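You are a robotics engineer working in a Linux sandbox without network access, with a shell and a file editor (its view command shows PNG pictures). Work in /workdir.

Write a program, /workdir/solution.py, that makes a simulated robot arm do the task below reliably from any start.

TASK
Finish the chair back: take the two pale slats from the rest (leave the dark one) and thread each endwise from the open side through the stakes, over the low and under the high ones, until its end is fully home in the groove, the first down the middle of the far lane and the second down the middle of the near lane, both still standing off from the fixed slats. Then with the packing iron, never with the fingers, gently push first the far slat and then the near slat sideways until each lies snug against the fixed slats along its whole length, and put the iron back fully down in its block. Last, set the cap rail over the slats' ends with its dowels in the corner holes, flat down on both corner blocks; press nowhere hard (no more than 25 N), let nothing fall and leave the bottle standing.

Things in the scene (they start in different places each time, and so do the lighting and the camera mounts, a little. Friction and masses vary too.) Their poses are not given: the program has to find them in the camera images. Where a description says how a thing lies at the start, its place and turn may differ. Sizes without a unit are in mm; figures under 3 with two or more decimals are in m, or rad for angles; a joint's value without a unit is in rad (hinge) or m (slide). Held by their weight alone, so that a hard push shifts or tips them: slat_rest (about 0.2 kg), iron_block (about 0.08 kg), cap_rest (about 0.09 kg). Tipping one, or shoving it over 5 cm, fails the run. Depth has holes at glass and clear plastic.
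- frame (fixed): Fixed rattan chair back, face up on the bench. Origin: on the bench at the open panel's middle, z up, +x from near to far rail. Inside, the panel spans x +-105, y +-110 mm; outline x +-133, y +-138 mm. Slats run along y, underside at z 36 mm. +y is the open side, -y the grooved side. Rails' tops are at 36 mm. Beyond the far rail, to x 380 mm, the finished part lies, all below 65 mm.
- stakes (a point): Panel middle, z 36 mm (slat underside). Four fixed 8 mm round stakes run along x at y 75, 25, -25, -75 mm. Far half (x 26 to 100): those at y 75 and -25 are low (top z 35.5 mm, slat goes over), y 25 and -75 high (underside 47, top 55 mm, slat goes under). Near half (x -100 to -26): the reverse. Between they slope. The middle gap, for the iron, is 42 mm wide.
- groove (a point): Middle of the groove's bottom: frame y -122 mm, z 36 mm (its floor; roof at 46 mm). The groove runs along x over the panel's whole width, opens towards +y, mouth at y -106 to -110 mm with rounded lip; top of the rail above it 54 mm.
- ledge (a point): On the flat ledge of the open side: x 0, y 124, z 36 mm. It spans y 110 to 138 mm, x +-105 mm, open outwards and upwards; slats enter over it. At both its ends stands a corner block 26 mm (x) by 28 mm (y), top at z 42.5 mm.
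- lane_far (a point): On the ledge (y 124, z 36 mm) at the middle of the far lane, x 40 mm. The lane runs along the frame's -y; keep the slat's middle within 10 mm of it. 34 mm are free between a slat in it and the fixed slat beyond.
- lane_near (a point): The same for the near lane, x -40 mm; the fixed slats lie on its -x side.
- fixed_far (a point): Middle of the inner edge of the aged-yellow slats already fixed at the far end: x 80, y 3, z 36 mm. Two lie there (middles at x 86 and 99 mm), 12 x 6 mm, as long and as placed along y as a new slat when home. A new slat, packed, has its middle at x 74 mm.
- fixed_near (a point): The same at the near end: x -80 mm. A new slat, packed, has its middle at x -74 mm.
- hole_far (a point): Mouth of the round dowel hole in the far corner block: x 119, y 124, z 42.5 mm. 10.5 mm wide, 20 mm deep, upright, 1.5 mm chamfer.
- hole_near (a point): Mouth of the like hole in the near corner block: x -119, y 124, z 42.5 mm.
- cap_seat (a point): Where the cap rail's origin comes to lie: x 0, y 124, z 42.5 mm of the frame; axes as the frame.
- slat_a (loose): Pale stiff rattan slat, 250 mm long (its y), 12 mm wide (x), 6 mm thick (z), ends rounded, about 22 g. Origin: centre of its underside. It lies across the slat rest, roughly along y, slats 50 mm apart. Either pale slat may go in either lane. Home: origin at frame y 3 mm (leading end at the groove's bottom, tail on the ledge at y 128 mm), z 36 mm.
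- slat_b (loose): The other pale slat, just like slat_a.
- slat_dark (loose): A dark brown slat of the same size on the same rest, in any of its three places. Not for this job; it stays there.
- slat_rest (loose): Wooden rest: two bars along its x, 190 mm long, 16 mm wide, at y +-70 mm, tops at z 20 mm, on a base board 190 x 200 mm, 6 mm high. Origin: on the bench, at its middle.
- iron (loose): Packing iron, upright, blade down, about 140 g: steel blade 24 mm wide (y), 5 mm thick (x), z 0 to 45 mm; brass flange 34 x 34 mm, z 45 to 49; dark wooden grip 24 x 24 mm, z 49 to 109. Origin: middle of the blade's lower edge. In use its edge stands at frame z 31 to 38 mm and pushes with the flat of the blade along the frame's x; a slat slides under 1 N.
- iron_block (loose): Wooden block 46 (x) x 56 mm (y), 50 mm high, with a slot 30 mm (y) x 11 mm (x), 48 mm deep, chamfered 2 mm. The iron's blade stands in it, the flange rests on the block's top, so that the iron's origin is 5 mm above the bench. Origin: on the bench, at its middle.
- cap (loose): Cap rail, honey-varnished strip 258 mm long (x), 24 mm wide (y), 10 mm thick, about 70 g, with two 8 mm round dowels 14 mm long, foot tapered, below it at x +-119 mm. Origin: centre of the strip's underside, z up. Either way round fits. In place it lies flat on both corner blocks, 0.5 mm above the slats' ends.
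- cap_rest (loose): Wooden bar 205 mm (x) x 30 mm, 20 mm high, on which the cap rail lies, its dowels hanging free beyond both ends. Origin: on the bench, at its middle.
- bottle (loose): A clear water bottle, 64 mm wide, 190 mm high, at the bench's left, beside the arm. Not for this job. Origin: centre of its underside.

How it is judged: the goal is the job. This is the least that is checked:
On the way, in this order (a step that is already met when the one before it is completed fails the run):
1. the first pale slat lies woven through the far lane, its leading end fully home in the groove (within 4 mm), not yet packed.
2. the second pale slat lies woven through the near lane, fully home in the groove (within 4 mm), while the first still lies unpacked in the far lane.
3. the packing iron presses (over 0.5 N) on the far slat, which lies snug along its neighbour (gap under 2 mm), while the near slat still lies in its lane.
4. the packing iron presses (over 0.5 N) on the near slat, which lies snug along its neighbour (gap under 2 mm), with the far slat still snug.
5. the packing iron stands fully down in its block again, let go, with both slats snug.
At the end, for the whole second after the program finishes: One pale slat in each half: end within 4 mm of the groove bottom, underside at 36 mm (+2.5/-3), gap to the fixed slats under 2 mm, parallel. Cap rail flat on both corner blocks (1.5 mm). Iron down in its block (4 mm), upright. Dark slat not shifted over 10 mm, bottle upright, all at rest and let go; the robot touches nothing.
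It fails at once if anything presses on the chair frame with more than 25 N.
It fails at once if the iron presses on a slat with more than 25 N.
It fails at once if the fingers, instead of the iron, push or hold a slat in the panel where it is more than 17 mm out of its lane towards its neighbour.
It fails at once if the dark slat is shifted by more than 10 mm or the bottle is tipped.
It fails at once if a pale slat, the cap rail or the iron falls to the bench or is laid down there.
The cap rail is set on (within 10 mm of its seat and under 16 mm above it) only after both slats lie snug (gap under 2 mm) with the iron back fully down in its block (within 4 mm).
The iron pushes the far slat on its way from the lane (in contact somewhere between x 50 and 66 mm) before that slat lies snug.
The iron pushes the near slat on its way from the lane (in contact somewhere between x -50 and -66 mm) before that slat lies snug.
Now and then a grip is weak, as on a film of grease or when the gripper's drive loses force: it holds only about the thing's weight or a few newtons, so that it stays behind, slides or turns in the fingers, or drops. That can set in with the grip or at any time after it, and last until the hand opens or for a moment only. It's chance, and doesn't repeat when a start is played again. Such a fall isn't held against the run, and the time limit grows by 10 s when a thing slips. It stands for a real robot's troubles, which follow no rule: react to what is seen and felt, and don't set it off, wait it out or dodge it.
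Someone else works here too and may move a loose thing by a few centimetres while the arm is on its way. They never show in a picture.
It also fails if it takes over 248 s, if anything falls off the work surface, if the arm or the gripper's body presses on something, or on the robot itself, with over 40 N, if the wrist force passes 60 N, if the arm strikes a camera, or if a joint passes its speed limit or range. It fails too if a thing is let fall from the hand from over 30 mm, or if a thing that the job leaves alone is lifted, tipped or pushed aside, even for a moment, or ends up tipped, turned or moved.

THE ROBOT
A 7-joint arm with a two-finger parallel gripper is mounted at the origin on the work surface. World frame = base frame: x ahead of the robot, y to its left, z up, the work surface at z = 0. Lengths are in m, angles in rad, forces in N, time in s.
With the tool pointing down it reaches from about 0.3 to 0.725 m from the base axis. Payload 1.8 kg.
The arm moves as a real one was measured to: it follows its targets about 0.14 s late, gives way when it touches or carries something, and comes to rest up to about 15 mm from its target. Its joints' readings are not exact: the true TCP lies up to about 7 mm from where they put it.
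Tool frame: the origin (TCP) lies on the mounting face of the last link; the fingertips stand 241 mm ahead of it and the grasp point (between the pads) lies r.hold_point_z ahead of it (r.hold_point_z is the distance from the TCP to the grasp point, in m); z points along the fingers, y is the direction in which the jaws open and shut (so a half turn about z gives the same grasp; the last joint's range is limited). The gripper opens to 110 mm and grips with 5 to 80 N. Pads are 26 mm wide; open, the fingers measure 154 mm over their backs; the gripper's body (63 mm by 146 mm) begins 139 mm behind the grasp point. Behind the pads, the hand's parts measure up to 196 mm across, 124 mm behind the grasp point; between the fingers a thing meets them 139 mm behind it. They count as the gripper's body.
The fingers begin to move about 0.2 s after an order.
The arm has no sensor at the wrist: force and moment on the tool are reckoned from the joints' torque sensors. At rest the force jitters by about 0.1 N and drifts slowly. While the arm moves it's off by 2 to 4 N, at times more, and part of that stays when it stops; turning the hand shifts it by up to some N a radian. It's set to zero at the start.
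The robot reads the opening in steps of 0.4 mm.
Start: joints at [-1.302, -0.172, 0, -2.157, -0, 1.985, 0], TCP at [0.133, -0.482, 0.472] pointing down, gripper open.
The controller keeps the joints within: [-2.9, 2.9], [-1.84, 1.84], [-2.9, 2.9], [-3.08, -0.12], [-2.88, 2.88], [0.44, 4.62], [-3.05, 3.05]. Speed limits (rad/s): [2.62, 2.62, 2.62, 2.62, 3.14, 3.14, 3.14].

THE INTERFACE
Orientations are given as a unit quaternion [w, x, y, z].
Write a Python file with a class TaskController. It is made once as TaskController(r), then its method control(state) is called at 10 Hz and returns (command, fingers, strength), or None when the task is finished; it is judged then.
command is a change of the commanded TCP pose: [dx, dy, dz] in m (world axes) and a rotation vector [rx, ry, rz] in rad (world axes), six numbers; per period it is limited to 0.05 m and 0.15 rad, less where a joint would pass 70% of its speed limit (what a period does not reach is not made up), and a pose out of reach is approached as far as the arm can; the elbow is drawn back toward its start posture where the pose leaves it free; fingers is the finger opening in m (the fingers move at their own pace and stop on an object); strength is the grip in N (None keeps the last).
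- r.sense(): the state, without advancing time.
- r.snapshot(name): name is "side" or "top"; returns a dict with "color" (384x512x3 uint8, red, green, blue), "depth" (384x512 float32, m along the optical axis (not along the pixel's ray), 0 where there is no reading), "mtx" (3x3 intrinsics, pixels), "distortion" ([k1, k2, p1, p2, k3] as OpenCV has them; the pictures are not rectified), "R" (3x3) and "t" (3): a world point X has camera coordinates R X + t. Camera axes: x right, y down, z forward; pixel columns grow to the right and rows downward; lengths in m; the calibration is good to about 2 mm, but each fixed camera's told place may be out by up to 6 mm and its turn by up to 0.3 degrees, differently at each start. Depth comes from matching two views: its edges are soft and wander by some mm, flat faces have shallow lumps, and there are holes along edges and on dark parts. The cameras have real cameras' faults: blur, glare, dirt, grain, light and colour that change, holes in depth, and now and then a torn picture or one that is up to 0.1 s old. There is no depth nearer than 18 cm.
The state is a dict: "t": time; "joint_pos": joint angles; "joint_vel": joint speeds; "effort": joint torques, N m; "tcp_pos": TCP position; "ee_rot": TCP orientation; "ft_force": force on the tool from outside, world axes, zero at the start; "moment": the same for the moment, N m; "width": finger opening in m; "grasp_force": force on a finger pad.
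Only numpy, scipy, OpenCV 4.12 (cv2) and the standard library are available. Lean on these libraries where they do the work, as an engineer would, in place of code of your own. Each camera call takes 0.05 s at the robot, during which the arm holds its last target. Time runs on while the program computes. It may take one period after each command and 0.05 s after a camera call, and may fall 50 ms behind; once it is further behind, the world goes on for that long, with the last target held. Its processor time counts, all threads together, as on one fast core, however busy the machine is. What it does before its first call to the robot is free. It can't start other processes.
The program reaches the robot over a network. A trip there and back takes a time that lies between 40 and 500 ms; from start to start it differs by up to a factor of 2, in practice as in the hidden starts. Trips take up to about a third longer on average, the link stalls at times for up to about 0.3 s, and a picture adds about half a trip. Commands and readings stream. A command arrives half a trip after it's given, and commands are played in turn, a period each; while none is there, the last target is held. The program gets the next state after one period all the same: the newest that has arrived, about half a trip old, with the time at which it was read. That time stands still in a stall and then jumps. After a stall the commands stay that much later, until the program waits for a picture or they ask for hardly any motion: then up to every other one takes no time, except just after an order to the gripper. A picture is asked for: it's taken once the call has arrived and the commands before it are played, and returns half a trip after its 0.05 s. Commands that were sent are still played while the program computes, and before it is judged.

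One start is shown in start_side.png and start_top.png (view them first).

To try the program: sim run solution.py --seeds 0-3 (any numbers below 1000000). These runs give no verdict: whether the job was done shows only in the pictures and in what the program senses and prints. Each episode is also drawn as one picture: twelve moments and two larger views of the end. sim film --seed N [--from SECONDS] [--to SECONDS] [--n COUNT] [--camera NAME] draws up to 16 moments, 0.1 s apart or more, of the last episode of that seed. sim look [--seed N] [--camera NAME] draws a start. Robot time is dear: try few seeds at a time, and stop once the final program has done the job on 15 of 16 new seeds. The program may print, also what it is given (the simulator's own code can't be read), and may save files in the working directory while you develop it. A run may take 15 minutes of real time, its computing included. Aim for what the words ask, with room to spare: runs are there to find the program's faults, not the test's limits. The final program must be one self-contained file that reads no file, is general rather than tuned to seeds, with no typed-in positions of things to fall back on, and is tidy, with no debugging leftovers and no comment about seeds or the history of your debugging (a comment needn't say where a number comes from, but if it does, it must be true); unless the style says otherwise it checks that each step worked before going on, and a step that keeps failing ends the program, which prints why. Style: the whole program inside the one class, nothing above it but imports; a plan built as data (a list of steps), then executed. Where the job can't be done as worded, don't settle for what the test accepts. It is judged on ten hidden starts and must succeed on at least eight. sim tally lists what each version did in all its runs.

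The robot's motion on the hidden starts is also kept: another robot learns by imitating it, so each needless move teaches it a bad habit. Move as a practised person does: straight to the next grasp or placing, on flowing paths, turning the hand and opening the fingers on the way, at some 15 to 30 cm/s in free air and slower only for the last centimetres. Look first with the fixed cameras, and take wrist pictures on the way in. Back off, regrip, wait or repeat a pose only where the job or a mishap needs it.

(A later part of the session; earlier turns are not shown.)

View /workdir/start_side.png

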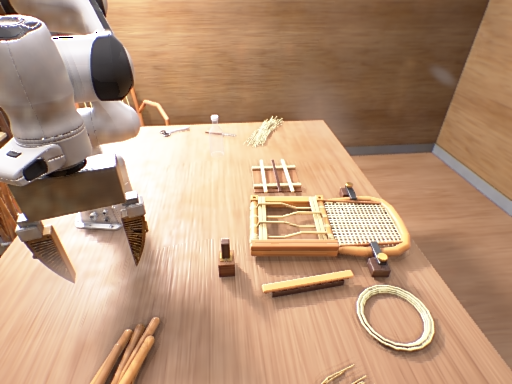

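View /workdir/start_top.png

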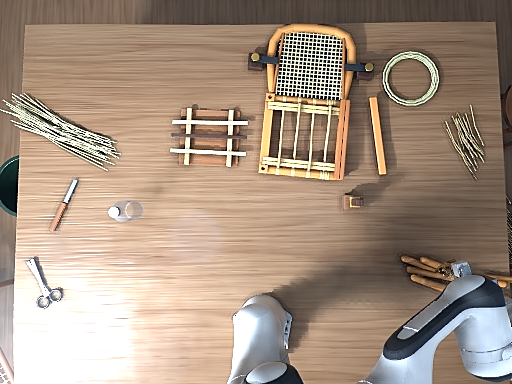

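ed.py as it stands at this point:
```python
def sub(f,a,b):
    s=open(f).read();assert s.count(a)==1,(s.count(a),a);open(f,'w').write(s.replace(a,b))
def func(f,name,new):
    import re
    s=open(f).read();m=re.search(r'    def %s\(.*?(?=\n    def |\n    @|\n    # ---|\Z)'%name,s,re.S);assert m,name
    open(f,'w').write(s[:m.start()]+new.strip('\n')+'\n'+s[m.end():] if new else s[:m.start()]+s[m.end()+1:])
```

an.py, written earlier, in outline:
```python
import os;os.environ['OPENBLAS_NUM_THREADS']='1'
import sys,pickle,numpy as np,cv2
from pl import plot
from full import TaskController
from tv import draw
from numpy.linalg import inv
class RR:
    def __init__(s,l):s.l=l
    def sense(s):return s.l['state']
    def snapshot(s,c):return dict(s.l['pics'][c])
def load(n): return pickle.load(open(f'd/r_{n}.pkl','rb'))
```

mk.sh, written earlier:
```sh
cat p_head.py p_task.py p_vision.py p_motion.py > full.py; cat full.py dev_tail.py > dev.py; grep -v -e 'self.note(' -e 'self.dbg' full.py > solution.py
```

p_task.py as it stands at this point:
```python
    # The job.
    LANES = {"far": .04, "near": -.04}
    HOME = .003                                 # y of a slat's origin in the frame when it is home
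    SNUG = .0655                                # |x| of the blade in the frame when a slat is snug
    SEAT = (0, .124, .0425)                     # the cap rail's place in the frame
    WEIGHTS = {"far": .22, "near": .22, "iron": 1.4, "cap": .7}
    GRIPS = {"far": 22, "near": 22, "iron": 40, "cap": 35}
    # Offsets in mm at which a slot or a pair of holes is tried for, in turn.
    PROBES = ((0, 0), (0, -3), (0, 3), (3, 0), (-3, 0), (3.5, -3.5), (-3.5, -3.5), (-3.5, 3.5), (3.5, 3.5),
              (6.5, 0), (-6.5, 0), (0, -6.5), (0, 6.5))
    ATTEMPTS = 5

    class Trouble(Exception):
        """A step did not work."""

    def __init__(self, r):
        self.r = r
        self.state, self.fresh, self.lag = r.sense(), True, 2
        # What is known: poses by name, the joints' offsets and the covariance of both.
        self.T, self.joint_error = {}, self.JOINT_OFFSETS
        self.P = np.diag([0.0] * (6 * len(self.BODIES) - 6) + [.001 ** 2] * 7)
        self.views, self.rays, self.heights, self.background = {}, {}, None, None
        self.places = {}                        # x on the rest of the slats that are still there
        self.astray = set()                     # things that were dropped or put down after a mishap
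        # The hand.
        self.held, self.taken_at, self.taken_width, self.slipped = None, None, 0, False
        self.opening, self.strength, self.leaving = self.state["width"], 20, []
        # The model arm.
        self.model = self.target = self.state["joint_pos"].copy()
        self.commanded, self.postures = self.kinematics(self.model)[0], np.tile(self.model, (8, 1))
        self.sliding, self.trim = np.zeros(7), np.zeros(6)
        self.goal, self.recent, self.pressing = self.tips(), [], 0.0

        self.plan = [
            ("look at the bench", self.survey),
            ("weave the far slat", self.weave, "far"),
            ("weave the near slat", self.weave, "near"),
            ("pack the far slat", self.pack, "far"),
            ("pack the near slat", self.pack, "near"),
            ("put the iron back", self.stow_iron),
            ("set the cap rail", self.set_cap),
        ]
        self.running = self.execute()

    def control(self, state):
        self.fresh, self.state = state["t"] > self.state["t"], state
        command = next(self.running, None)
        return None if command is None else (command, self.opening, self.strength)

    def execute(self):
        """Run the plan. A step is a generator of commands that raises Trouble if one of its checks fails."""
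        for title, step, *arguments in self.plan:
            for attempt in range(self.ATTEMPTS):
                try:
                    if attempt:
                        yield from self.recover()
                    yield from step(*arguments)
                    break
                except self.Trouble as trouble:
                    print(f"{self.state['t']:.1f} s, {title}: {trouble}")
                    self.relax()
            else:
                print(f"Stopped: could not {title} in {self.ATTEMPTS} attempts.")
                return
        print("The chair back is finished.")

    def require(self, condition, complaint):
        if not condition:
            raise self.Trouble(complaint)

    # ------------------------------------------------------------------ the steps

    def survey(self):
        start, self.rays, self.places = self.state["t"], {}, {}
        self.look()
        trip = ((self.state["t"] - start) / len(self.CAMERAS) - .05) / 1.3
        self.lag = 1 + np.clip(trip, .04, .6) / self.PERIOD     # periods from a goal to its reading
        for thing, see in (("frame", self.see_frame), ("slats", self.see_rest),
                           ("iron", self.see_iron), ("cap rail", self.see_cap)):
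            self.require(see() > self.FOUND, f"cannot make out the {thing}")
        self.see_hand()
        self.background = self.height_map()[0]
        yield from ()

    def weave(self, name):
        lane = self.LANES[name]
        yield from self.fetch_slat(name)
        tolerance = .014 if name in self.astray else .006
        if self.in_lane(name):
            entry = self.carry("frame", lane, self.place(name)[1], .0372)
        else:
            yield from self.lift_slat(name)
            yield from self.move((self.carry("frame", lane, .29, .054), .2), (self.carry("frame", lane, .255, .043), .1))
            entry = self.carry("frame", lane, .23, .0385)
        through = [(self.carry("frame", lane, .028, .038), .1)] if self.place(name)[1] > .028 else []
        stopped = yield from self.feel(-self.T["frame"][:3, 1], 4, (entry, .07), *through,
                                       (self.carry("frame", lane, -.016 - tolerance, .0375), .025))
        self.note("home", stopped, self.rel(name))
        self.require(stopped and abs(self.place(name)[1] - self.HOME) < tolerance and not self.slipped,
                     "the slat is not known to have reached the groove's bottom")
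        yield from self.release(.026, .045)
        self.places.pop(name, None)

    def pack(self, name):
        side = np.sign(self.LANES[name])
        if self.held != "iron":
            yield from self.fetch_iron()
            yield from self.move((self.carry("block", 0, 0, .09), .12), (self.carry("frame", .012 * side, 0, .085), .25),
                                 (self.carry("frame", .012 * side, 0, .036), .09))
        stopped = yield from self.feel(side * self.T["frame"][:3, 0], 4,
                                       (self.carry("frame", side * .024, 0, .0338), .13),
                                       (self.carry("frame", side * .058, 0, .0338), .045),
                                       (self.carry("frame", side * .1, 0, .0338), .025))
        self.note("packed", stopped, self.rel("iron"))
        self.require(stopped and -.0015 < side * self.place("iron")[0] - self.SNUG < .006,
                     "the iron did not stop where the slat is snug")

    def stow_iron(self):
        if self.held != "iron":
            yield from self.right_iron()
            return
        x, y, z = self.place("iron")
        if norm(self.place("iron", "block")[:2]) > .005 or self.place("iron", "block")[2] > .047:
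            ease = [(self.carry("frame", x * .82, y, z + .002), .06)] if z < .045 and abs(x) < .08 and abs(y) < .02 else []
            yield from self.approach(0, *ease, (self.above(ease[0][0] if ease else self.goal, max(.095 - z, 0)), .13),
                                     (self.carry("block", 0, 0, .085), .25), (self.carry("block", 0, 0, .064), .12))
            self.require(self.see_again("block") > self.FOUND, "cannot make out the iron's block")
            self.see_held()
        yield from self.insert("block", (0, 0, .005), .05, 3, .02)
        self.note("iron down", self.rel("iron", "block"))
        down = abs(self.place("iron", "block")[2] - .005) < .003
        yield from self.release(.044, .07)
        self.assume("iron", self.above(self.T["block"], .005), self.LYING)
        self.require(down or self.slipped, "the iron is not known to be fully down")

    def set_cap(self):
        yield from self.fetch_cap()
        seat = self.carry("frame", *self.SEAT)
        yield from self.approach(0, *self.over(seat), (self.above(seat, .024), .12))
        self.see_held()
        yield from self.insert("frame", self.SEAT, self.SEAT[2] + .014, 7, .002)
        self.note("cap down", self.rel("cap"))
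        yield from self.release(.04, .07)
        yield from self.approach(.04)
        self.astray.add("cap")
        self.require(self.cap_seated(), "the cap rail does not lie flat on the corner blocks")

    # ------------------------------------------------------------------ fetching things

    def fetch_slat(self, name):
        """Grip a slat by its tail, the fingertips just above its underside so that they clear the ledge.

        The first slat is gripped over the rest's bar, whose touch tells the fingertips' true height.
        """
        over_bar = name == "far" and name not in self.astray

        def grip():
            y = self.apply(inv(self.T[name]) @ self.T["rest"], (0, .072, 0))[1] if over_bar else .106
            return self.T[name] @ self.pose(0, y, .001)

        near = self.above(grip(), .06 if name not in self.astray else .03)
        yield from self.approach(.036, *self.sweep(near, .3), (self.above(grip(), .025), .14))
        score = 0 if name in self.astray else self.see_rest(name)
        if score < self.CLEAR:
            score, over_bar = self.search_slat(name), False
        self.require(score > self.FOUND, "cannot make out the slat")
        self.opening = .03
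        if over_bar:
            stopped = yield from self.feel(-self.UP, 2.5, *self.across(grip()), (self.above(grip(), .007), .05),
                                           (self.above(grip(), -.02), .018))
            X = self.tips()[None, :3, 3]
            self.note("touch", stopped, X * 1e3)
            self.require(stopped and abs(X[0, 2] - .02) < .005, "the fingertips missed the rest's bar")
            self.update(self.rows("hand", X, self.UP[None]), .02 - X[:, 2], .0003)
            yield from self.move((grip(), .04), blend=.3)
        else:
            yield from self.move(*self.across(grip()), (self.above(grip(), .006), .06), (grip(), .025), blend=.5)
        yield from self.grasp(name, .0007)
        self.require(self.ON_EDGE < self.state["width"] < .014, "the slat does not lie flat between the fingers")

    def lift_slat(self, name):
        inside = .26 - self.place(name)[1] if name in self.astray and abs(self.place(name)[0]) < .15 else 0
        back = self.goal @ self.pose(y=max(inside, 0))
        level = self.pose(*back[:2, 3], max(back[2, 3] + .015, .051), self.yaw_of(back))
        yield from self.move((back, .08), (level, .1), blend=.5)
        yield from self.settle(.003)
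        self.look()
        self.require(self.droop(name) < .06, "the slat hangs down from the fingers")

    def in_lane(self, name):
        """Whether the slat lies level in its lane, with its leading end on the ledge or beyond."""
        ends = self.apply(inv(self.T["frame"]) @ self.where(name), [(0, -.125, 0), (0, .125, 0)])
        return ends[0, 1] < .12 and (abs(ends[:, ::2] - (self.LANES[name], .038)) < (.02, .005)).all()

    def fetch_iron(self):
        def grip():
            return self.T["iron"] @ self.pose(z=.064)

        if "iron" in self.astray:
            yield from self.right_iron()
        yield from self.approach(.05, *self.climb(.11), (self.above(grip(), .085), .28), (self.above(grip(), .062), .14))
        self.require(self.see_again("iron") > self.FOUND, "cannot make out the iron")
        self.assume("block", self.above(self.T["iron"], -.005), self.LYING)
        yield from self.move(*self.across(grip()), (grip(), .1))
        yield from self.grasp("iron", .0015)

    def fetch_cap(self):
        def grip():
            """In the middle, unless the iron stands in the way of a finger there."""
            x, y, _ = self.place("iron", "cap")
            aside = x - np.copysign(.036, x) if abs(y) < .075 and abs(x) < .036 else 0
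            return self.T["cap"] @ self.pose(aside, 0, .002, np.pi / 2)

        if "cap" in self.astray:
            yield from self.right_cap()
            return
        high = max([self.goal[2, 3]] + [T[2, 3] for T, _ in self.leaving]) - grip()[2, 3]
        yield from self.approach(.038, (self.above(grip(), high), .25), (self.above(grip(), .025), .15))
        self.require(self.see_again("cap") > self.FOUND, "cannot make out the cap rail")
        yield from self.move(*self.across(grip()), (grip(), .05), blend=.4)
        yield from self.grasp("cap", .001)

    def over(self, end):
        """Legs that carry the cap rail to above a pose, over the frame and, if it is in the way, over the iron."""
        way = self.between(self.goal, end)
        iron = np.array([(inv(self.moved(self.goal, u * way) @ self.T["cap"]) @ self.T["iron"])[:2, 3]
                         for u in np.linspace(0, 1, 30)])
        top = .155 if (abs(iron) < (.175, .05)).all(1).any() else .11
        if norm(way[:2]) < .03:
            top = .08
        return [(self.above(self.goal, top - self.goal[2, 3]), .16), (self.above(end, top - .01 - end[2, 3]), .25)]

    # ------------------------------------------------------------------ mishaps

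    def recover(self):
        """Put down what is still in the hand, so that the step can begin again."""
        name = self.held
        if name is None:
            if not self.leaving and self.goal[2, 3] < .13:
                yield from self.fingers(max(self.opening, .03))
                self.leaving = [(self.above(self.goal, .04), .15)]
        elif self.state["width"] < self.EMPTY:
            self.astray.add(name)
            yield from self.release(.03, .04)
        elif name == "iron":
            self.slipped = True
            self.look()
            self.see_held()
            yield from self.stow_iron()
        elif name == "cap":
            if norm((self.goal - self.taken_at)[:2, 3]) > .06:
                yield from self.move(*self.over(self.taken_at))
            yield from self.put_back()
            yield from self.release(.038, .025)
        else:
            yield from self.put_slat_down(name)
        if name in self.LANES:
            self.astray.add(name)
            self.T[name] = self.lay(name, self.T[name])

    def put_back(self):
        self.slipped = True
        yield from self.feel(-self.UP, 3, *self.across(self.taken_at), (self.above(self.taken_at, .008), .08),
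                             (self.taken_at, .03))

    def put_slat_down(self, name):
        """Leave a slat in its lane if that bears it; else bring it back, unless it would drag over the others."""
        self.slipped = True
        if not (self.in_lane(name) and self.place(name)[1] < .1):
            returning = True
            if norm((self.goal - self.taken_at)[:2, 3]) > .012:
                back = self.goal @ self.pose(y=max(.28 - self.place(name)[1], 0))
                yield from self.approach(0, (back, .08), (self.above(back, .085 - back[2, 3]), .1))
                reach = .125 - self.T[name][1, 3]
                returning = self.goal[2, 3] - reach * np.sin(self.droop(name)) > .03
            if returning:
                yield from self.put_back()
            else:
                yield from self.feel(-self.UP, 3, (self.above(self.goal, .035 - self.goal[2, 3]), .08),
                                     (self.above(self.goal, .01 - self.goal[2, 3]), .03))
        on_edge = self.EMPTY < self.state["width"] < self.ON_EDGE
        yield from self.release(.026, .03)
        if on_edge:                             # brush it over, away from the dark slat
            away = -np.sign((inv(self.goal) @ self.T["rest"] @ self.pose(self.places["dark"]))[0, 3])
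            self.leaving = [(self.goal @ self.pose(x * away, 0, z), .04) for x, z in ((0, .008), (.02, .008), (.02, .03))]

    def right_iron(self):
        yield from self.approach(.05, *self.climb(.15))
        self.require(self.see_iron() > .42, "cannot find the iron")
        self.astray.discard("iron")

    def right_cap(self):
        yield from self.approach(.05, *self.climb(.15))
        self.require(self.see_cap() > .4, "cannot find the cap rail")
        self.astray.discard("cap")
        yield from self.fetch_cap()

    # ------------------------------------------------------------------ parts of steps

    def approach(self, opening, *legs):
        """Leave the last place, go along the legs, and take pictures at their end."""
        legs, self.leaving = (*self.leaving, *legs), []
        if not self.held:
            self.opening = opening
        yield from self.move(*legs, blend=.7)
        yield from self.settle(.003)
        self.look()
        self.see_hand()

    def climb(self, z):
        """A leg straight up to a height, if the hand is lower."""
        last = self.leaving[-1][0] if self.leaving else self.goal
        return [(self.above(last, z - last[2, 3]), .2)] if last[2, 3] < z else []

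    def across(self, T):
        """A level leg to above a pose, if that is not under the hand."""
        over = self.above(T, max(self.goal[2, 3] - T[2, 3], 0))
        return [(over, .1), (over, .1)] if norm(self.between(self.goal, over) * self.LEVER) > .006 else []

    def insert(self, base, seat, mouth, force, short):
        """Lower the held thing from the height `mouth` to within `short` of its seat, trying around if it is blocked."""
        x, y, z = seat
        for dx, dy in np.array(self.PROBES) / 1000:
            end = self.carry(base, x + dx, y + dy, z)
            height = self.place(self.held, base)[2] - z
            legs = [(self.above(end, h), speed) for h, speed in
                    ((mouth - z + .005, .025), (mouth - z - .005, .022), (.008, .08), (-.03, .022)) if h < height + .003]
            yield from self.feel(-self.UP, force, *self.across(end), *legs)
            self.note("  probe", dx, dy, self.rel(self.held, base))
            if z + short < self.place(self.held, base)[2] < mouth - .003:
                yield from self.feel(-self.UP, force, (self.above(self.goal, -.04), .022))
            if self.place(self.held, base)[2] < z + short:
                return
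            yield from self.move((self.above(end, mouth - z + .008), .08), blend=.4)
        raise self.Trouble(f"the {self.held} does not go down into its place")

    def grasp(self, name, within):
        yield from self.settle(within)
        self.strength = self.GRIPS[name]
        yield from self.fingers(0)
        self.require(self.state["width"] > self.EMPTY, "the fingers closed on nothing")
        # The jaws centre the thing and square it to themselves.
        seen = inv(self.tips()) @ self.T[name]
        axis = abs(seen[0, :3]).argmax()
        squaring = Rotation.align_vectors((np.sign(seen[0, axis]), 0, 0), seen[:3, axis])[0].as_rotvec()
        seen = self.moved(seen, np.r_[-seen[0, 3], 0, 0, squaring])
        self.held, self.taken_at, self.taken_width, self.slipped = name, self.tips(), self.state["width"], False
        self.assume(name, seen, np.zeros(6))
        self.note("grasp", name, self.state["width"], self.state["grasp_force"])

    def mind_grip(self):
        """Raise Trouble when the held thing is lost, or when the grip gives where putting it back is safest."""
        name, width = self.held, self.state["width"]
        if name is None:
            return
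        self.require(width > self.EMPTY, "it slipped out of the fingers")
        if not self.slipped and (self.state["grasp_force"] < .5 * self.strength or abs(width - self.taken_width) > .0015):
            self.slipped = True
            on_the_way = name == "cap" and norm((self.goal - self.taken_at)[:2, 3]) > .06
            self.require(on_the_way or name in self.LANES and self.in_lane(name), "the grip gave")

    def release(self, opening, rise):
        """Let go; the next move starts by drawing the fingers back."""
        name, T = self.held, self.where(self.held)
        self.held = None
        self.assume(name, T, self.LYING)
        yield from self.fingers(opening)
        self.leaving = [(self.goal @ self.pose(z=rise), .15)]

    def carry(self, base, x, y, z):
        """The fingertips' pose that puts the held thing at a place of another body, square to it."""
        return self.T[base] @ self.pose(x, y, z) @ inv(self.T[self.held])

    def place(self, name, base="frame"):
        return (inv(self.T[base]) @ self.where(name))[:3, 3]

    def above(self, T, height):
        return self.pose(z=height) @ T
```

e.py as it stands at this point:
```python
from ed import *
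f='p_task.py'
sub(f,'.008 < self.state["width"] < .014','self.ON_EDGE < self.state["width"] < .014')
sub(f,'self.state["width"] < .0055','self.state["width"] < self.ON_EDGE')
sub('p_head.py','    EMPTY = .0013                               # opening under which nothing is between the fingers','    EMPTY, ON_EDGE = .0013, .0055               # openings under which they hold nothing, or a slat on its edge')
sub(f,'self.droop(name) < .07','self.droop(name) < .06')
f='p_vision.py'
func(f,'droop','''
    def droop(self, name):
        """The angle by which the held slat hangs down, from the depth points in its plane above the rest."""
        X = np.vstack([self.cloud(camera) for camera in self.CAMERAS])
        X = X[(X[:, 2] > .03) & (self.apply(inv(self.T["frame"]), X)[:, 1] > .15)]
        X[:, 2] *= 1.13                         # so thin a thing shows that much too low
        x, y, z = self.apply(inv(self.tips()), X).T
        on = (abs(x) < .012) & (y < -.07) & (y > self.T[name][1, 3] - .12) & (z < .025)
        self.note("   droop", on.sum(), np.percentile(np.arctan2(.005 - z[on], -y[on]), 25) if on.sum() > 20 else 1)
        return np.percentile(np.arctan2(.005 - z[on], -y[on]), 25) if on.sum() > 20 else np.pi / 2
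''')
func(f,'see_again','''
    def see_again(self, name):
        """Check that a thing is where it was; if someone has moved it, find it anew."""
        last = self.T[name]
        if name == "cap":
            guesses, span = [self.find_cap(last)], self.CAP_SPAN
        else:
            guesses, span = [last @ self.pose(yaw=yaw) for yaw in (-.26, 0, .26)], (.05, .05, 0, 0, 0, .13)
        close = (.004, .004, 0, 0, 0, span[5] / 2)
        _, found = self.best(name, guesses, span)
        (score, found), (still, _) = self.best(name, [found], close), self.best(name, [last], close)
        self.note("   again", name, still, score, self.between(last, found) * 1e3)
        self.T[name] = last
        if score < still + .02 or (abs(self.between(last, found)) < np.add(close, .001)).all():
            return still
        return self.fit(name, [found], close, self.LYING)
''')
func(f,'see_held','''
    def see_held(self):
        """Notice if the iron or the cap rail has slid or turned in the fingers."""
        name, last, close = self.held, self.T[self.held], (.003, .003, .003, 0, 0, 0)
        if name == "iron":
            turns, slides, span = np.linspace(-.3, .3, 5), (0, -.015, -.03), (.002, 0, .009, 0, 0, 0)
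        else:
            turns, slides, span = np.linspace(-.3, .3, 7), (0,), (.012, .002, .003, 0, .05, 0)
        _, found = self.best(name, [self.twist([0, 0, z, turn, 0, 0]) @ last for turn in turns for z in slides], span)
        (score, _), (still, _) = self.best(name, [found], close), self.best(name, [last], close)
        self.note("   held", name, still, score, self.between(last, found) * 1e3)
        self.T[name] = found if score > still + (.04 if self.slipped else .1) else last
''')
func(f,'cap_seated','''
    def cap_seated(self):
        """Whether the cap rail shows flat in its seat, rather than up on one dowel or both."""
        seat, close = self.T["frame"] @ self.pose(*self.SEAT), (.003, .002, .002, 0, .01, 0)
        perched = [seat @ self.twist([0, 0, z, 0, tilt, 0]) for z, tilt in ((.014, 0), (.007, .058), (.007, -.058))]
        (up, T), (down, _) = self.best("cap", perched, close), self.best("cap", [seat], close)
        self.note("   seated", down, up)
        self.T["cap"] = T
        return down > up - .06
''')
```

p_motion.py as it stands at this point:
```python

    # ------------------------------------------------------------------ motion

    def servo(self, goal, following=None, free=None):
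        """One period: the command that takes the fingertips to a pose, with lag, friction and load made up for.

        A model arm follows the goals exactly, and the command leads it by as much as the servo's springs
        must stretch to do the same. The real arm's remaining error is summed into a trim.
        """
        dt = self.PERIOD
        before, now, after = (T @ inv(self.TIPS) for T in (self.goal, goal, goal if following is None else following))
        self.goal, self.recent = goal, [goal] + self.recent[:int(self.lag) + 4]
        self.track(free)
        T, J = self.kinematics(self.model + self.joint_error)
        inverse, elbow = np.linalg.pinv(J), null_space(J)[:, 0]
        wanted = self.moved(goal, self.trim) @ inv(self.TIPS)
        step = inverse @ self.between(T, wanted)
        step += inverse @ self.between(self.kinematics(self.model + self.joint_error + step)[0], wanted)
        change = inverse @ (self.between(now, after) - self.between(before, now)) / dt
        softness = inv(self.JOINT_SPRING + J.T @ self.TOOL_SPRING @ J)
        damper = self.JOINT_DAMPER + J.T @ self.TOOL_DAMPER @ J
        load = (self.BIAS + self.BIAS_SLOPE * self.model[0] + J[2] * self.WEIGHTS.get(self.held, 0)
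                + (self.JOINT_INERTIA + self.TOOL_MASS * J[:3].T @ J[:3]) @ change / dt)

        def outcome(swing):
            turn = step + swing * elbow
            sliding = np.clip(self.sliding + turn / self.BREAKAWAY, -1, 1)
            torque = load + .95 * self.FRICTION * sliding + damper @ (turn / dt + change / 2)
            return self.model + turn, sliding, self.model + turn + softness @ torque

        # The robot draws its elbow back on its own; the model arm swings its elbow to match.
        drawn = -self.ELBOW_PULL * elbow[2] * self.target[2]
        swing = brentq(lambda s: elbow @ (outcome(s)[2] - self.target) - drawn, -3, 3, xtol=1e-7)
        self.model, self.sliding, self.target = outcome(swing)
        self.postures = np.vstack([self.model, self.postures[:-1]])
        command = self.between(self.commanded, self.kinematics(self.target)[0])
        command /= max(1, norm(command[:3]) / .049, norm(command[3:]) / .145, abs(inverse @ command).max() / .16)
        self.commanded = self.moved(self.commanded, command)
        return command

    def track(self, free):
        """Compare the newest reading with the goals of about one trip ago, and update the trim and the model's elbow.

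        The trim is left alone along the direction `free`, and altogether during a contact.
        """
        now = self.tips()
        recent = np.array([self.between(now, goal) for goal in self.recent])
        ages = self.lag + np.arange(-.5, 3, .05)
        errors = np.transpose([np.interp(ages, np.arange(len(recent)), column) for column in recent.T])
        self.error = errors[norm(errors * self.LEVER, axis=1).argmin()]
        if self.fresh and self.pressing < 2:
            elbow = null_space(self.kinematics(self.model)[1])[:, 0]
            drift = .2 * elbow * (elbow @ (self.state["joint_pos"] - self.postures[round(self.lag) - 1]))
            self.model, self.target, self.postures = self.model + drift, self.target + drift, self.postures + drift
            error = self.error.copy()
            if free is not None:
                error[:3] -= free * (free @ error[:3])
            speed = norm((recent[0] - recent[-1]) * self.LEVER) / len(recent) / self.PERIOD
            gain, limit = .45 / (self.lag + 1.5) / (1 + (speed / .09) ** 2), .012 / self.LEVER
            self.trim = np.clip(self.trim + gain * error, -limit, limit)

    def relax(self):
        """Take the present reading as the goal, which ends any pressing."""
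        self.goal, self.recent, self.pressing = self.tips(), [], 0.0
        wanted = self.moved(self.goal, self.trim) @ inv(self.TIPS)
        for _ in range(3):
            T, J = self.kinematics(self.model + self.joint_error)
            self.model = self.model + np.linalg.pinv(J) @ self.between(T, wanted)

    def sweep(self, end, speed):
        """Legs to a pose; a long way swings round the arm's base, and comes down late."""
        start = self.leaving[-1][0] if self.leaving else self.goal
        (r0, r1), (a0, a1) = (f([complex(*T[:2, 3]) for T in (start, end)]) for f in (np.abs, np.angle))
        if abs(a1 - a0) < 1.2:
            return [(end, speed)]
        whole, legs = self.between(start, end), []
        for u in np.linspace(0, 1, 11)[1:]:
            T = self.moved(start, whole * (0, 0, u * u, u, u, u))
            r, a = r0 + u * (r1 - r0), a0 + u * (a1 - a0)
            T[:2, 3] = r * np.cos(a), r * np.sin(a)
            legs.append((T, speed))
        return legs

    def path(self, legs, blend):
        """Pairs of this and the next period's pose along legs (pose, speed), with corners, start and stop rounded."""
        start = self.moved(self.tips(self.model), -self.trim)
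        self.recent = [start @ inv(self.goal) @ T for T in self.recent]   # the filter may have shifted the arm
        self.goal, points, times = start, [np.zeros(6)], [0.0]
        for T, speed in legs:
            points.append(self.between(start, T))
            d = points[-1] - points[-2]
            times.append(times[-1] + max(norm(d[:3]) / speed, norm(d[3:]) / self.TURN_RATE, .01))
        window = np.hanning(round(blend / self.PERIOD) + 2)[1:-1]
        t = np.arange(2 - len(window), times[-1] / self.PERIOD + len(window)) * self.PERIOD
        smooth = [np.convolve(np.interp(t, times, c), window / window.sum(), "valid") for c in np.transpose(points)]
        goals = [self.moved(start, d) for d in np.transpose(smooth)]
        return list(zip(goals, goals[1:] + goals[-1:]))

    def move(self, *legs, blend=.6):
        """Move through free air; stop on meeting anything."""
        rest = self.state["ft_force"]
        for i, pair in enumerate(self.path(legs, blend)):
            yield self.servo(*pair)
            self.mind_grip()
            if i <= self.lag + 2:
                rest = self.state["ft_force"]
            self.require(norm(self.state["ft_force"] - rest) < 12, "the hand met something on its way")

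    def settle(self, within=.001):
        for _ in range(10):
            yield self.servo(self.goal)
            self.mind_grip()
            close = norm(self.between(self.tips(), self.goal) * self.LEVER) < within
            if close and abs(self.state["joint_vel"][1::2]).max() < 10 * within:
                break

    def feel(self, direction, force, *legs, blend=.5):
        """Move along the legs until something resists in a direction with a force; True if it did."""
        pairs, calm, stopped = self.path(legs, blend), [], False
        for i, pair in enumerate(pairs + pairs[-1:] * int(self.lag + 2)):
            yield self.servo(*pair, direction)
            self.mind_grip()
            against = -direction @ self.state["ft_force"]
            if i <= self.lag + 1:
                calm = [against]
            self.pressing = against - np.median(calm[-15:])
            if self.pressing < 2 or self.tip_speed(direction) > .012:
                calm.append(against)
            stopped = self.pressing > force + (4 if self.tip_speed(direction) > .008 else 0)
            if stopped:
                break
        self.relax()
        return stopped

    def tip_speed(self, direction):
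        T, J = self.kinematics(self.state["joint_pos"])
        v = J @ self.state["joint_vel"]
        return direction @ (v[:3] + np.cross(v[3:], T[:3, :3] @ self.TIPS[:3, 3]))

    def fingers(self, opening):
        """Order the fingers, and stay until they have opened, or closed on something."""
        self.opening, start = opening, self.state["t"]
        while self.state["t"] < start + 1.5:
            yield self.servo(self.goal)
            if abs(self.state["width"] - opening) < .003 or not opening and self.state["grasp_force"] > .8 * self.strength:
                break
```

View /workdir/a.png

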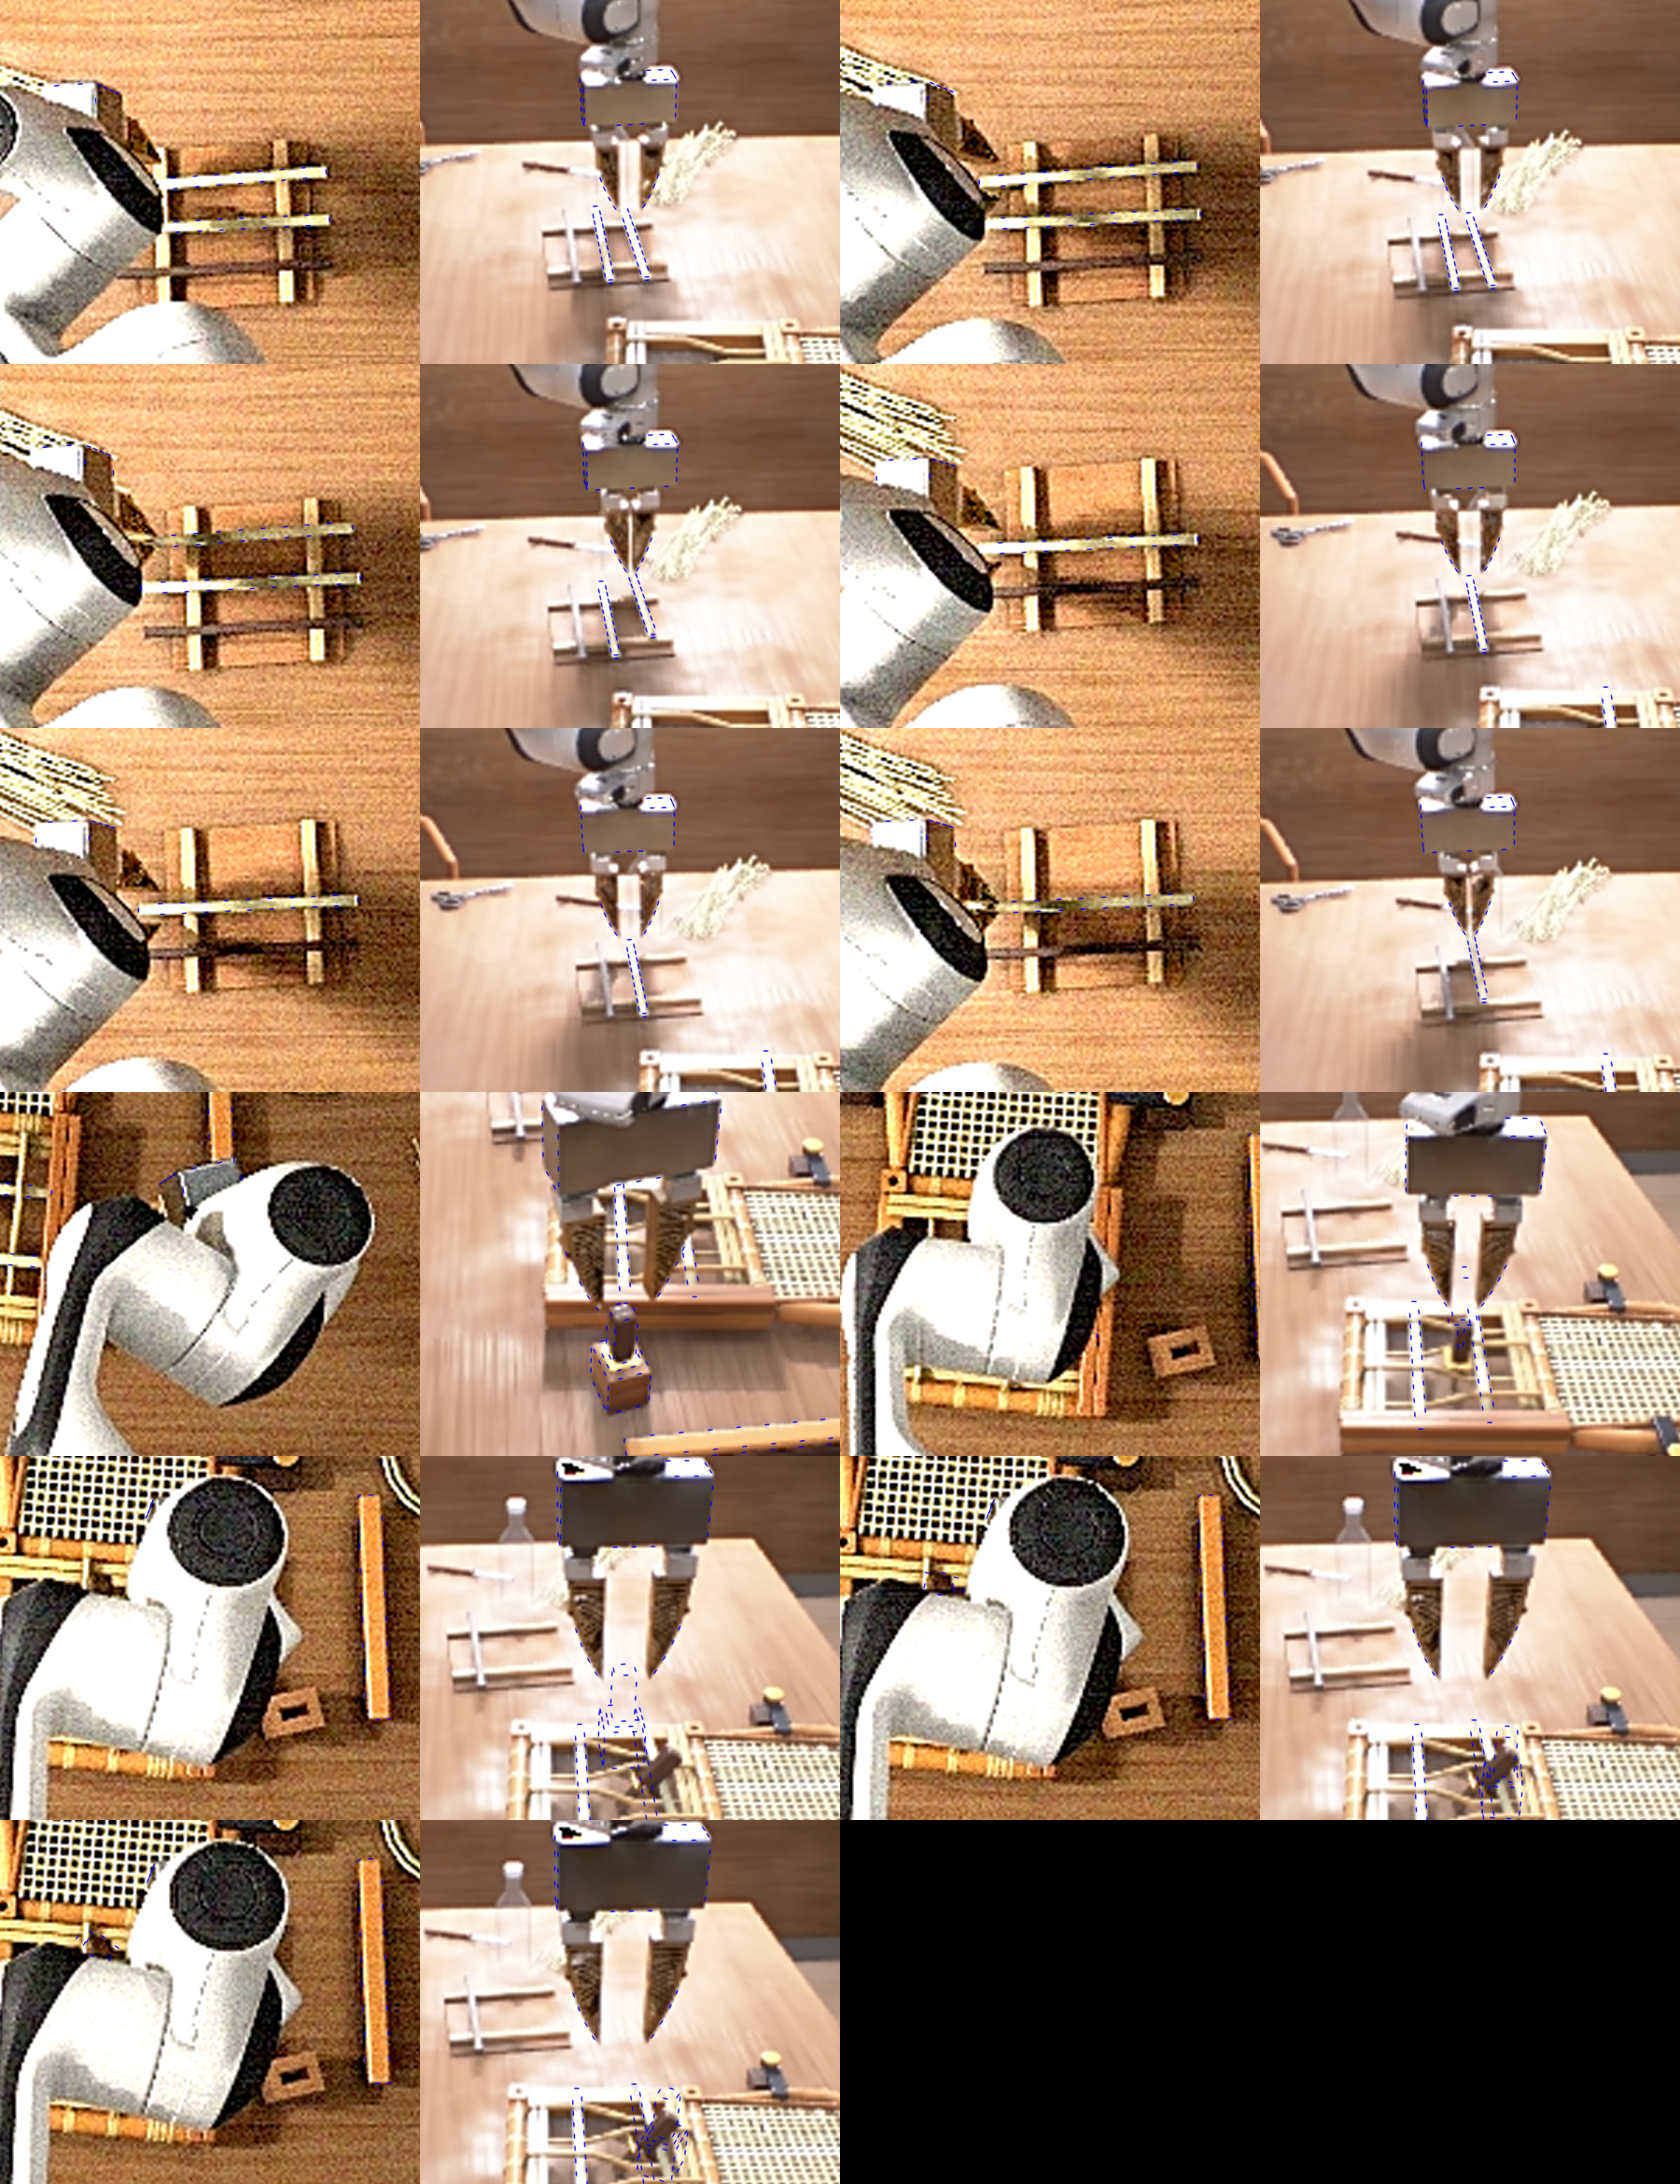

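```bash
cd /workdir; cat > e.py <<'E'
from ed import *
f='p_task.py'
func(f,'weave','''
    def weave(self, name):
        def along(y, z, nose=.007):
            """The slat in its lane, a little nose up: the groove's lip leads it down, its floor would stop it."""
            return self.carry("frame", self.LANES[name], y, z) @ self.twist([0, 0, 0, -nose, 0, 0])

        yield from self.fetch_slat(name)
        y = self.place(name)[1]
        if self.in_lane(name):                  # it lies level with the groove, but its ends are hard to see there
            legs, tolerance = [(along(y, .0372), .05)], .02
        else:
            yield from self.lift_slat(name)
            yield from self.move((along(.29, .054), .2), (along(.255, .043), .1))
            legs, tolerance = [(along(.23, .038), .07)], .0045
        stopped = yield from self.feel(-self.T["frame"][:3, 1], 4, *legs, (along(min(y, .028), .0376), .1),
                                       (along(-.018 - tolerance, .0372), .025))
        self.note("home", stopped, self.rel(name))
        self.require(stopped and abs(self.place(name)[1] - self.HOME) < tolerance and not self.slipped,
                     "the slat is not known to have reached the groove's bottom")
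        yield from self.release(.026, .045)
        del self.places[name]
''')
func(f,'stow_iron','''
    def stow_iron(self):
        if self.held != "iron":
            yield from self.visit_iron()
            return
        if norm(self.place("iron", "block")[:2]) > .012:
            x, _, z = self.place("iron")
            clear = .125 if self.slipped else .09       # an iron that has slid hangs lower
            eased = self.goal @ self.pose(-np.clip(x, -.01, .01) * (z < .045))
            yield from self.approach((eased, .06), (self.above(eased, clear + .005 - z), .13),
                                     (self.carry("block", 0, 0, clear - .005), .25),
                                     (self.carry("block", 0, 0, clear - .026), .12))
            self.require(self.see_again("block") > self.FOUND, "cannot make out the iron's block")
            if self.slipped:
                self.see_held()
        yield from self.insert("block", (0, 0, .005), .045, 3, .035 if self.slipped else .003)
        yield from self.release(.044, .07)
''')
func(f,'set_cap','''
    def set_cap(self):
        if norm(self.place("cap") - self.SEAT) < .05:   # an earlier attempt has left it there
            yield from self.approach()
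            if self.cap_seated():
                return
        yield from self.fetch_cap()
        seat = self.carry("frame", *self.SEAT)
        yield from self.approach(*self.over(seat), (self.above(seat, .024), .12))
        if self.slipped or "cap" in self.astray:
            self.see_held()
        yield from self.insert("frame", self.SEAT, .014, 7, .002)
        yield from self.release(.04, .07)
        yield from self.approach()
        self.require(self.cap_seated(), "the cap rail does not lie flat on the corner blocks")
''')
sub(f,'''        over_bar = name == "far" and name not in self.astray

        def grip():
            y = self.apply(inv(self.T[name]) @ self.T["rest"], (0, .072, 0))[1] if over_bar else .106
            return self.T[name] @ self.pose(0, y, .001)

        near = self.above(grip(), .06 if name not in self.astray else .03)
        yield from self.approach(.036, *self.sweep(near, .3), (self.above(grip(), .025), .14))
''','''        def grip():
            bar = self.apply(inv(self.T[name]) @ self.T["rest"], (0, .072, 0))[1]
            return self.T[name] @ self.pose(0, bar if over_bar else self.TAILS[name], .001)

        over_bar, self.opening = name == "far" and name not in self.astray, .03
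        yield from self.approach(*self.sweep(self.above(grip(), .03 if name in self.astray else .06), .3),
                                 (self.above(grip(), .025), .14))
''')
sub(f,'''        self.opening = .03
        if over_bar''','''        if over_bar''')
sub(f,'''            score, over_bar = self.search_slat(name), False
''','''            score = self.search_slat(name)
            over_bar = over_bar and abs(self.place(name, "rest")[0] - self.places[name]) < .01
''')
sub(f,'''        self.require(self.ON_EDGE < self.state["width"] < .014, "the slat does not lie flat between the fingers")
''','')
sub(f,'    HOME =','    TAILS = {"far": .076, "near": .106}         # y of the grip on a slat, short of its lane\'s first high stake\n    HOME =')
sub(f,'    # Offsets in mm at','    WIDTHS = {"far": .012, "near": .012, "iron": .024, "cap": .024}\n    # Offsets in mm at')
sub(f,'''        self.note("grasp", name, self.state["width"], self.state["grasp_force"])
''','''        self.note("grasp", name, self.state["width"], self.state["grasp_force"])
        self.require(-.0065 < self.taken_width - self.WIDTHS[name] < .001, "it does not sit squarely between the fingers")
''')
func(f,'fetch_iron','''
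    def visit_iron(self):
        """Come to above the iron's block and make sure that the iron stands in it."""
        if "block" in self.T:
            self.assume("iron", self.above(self.T["block"], .005), self.LYING)
        self.opening = .05
        yield from self.approach(*self.climb(.11), (self.above(self.T["iron"], .149), .28),
                                 (self.above(self.T["iron"], .126), .14))
        self.require(self.see_again("iron") > self.FOUND and abs(self.top("iron", .016, .016) - .109) < .015,
                     "the iron does not stand in its block")
        self.assume("block", self.above(self.T["iron"], -.005), self.LYING)

    def fetch_iron(self):
        yield from self.visit_iron()
        grip = self.above(self.T["iron"], .064)
        yield from self.move(*self.across(grip), (grip, .1))
        yield from self.grasp("iron", .0015)
''')
s=open(f).read();a=s.index('        if "cap" in self.astray:\n            yield from self.right_cap');b=s.index('        yield from self.move(*self.across(grip()), (grip(), .05)')
open(f,'w').write(s[:a]+'''        if norm(self.place("cap") - self.SEAT) > .05:
            self.opening, rise = .038, self.climb(.135) if norm((self.goal - grip())[:2, 3]) > .03 else []
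            height = (self.leaving + rise or [(self.goal, 0)])[-1][0][2, 3]
            yield from self.approach(*rise, (self.above(grip(), height - grip()[2, 3]), .25), (self.above(grip(), .025), .15))
            self.require(self.see_again("cap") > self.FOUND, "cannot make out the cap rail")
        self.require(abs(self.top("cap", .12, .012) - .012) < .006, "the cap rail does not lie where it can be taken")
'''+s[b:])
func(f,'recover','''
    def recover(self):
        """Put down what is still in the hand, so that the step can begin again."""
        name = self.held
        if name is None:
            if not self.leaving and self.goal[2, 3] < .11:
                yield from self.fingers(max(self.opening, .03))
                self.leaving = [(self.above(self.goal, .04), .15)]
            return
        self.astray.add(name)
        self.slipped, in_hand = True, self.T[name]
        if self.state["width"] < self.EMPTY:
            yield from self.release(.03 if name in self.LANES else .044, .04)
        elif name == "iron":
            yield from self.stow_iron()
        elif name == "cap":
            if norm((self.goal - self.taken_at)[:2, 3]) > .03:
                yield from self.move(*self.over(self.taken_at))
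            yield from self.put_back()
            yield from self.release(.038, .025)
        else:
            yield from self.put_slat_down(name)
        if name in self.LANES:
            self.T[name] = self.lay(name, self.T[name])
        elif name == "cap" and norm(self.place("cap") - self.SEAT) > .05:
            self.T[name] = self.taken_at @ in_hand
''')
sub(f,'''    def put_back(self):
        self.slipped = True
''','''    def put_back(self):
''')
sub(f,'''others."""
        self.slipped = True
''','''others."""
''')
func(f,'right_iron','');func(f,'right_cap','')
sub(f,'self.approach(0, (back','self.approach((back')
sub(f,'def approach(self, opening, *legs)','def approach(self, *legs)')
sub(f,'''        if not self.held:
            self.opening = opening
''','')
func(f,'insert','''
    def insert(self, base, seat, depth, force, short):
        """Lower the held thing by `depth` into its seat, to within `short` of it, trying around if it is blocked."""
        def height():
            return self.place(self.held, base)[2] - seat[2]

        for dx, dy in np.array(self.PROBES) / 1000:
            end = self.carry(base, seat[0] + dx, seat[1] + dy, seat[2])
            descent = (depth + .012, .08), (depth - .005, .025), (.008, .08), (-.03, .022)
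            yield from self.feel(-self.UP, force, *self.across(end),
                                 *[(self.above(end, h), speed) for h, speed in descent if h < height()])
            self.note("  probe", dx, dy, self.rel(self.held, base))
            if short < height() < depth - .003:
                yield from self.feel(-self.UP, force, (self.above(self.goal, -.04), .022))
            if height() < short:
                return
            yield from self.move((self.above(end, max(height(), depth) + .008), .08), blend=.4)
        raise self.Trouble("it does not go down into its place")
''')
sub(f,'''            descent = (depth + .012, .08), (depth - .005''','''            descent = (depth + .012, .08), (depth + .004, .03), (depth - .005''')
sub(f,'''        self.background = self.height_map()[0]
''','')
sub(f,'self.heights, self.background = {}, {}, None, None','self.heights = {}, {}, None')
sub(f,'(self.goal - self.taken_at)[:2, 3]) > .06','(self.goal - self.taken_at)[:2, 3]) > .03')
f='p_vision.py'
func(f,'see_held','''
    def see_held(self):
        """Find how far the iron has slid, or the cap rail has slid and turned, in the fingers."""
        name, last, close = self.held, self.T[self.held], (.003, .003, .003, 0, 0, 0)
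        if name == "iron":
            guesses, span = [self.above(last, -.017)], (0, 0, .022, 0, 0, 0)
        else:
            guesses = [last @ self.twist([0, 0, 0, 0, turn, 0]) for turn in np.linspace(-.3, .3, 7)]
            span = (.012, .002, .003, 0, .05, 0)
        _, found = self.best(name, guesses, span)
        (score, _), (still, _) = self.best(name, [found], close), self.best(name, [last], close)
        self.note("   held", name, still, score, self.between(last, found) * 1e3)
        self.T[name] = found if score > still + .05 else last

    def top(self, name, dx, dy):
        """The height above a body's origin to which depth points reach within +-dx and +-dy of it."""
        x, y, z = self.apply(inv(self.T[name]), np.vstack([self.cloud(camera) for camera in self.CAMERAS])).T
        z = z[(abs(x) < dx) & (abs(y) < dy) & (z < self.place("hand", name)[2] - .004)]
        self.note("   top", name, len(z), np.percentile(z, 85) if len(z) > 10 else -1)
        return np.percentile(z, 85) if len(z) > 10 else -np.inf
''')
sub(f,'''        self.T["cap"] = T
        return down > up - .06''','''        self.T["cap"] = seat if down > up - .03 else T
        return down > up - .03 and abs(self.top("cap", .12, .012) - .011) < .008''')
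sub(f,'''        return self.fit(name, [found], close, self.LYING)''','''        self.astray.add(name)
        return self.fit(name, [found], close, self.LYING)''')
sub('p_task.py','things that were dropped or put down after a mishap','things that have slipped or been moved since the first look')
f='p_motion.py'
sub(f,'''        for T, speed in legs:
''','''        for T, speed in legs:
            self.require(.25 < norm((T @ inv(self.TIPS))[:2, 3]) < .79, "the place is out of the arm's reach")
''')
E
python3 e.py; sh mk.sh; cat > tt.py <<'E'
from an import *
import glob
for f in glob.glob('old/r_*')+glob.glob('d/r_*'):
    L,K,T,je=pickle.load(open(f,'rb'));o=[]
    for l in K[1:]:
        if l['held']: continue
        c=restore(l)
        if np.linalg.norm(c.place('hand','iron')[:2])<.02:o+=['I%.0f'%(c.top('iron',.016,.016)*1e3)]
        if np.linalg.norm(c.place('hand','cap')[:2])<.04:o+=['C%.0f'%(c.top('cap',.12,.012)*1e3)]
    print(f,*o)
E
python3 tt.py
```

```text
old/r_22615.pkl I107 C12 C10
old/r_2678.pkl I105 C9 C11
old/r_28616.pkl I102 C12 C9
old/r_6250.pkl I105 C10 C8
old/r_5954.pkl I105 C11 C10
old/r_13408.pkl I105 C9 C9
old/r_17060.pkl I104 C11 C10
old/r_25532.pkl I102 C8 C7
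old/r_3809.pkl I106 C11 C11
old/r_10683.pkl I105 C12 C11
old/r_8079.pkl
old/r_6912.pkl I104 C10 C8
old/r_45896.pkl
old/r_11776.pkl I104 C10 C9
d/r_2678.pkl I105 I2
d/r_28616.pkl I104 I-98
d/r_5954.pkl I105 C10 C-9
d/r_13408.pkl I106 I-40
d/r_17060.pkl I103 C11 C2
d/r_3809.pkl I108 C11 C-50
d/r_10683.pkl I104 I67
d/r_6912.pkl I103 C11 C-18 C3 C3
```

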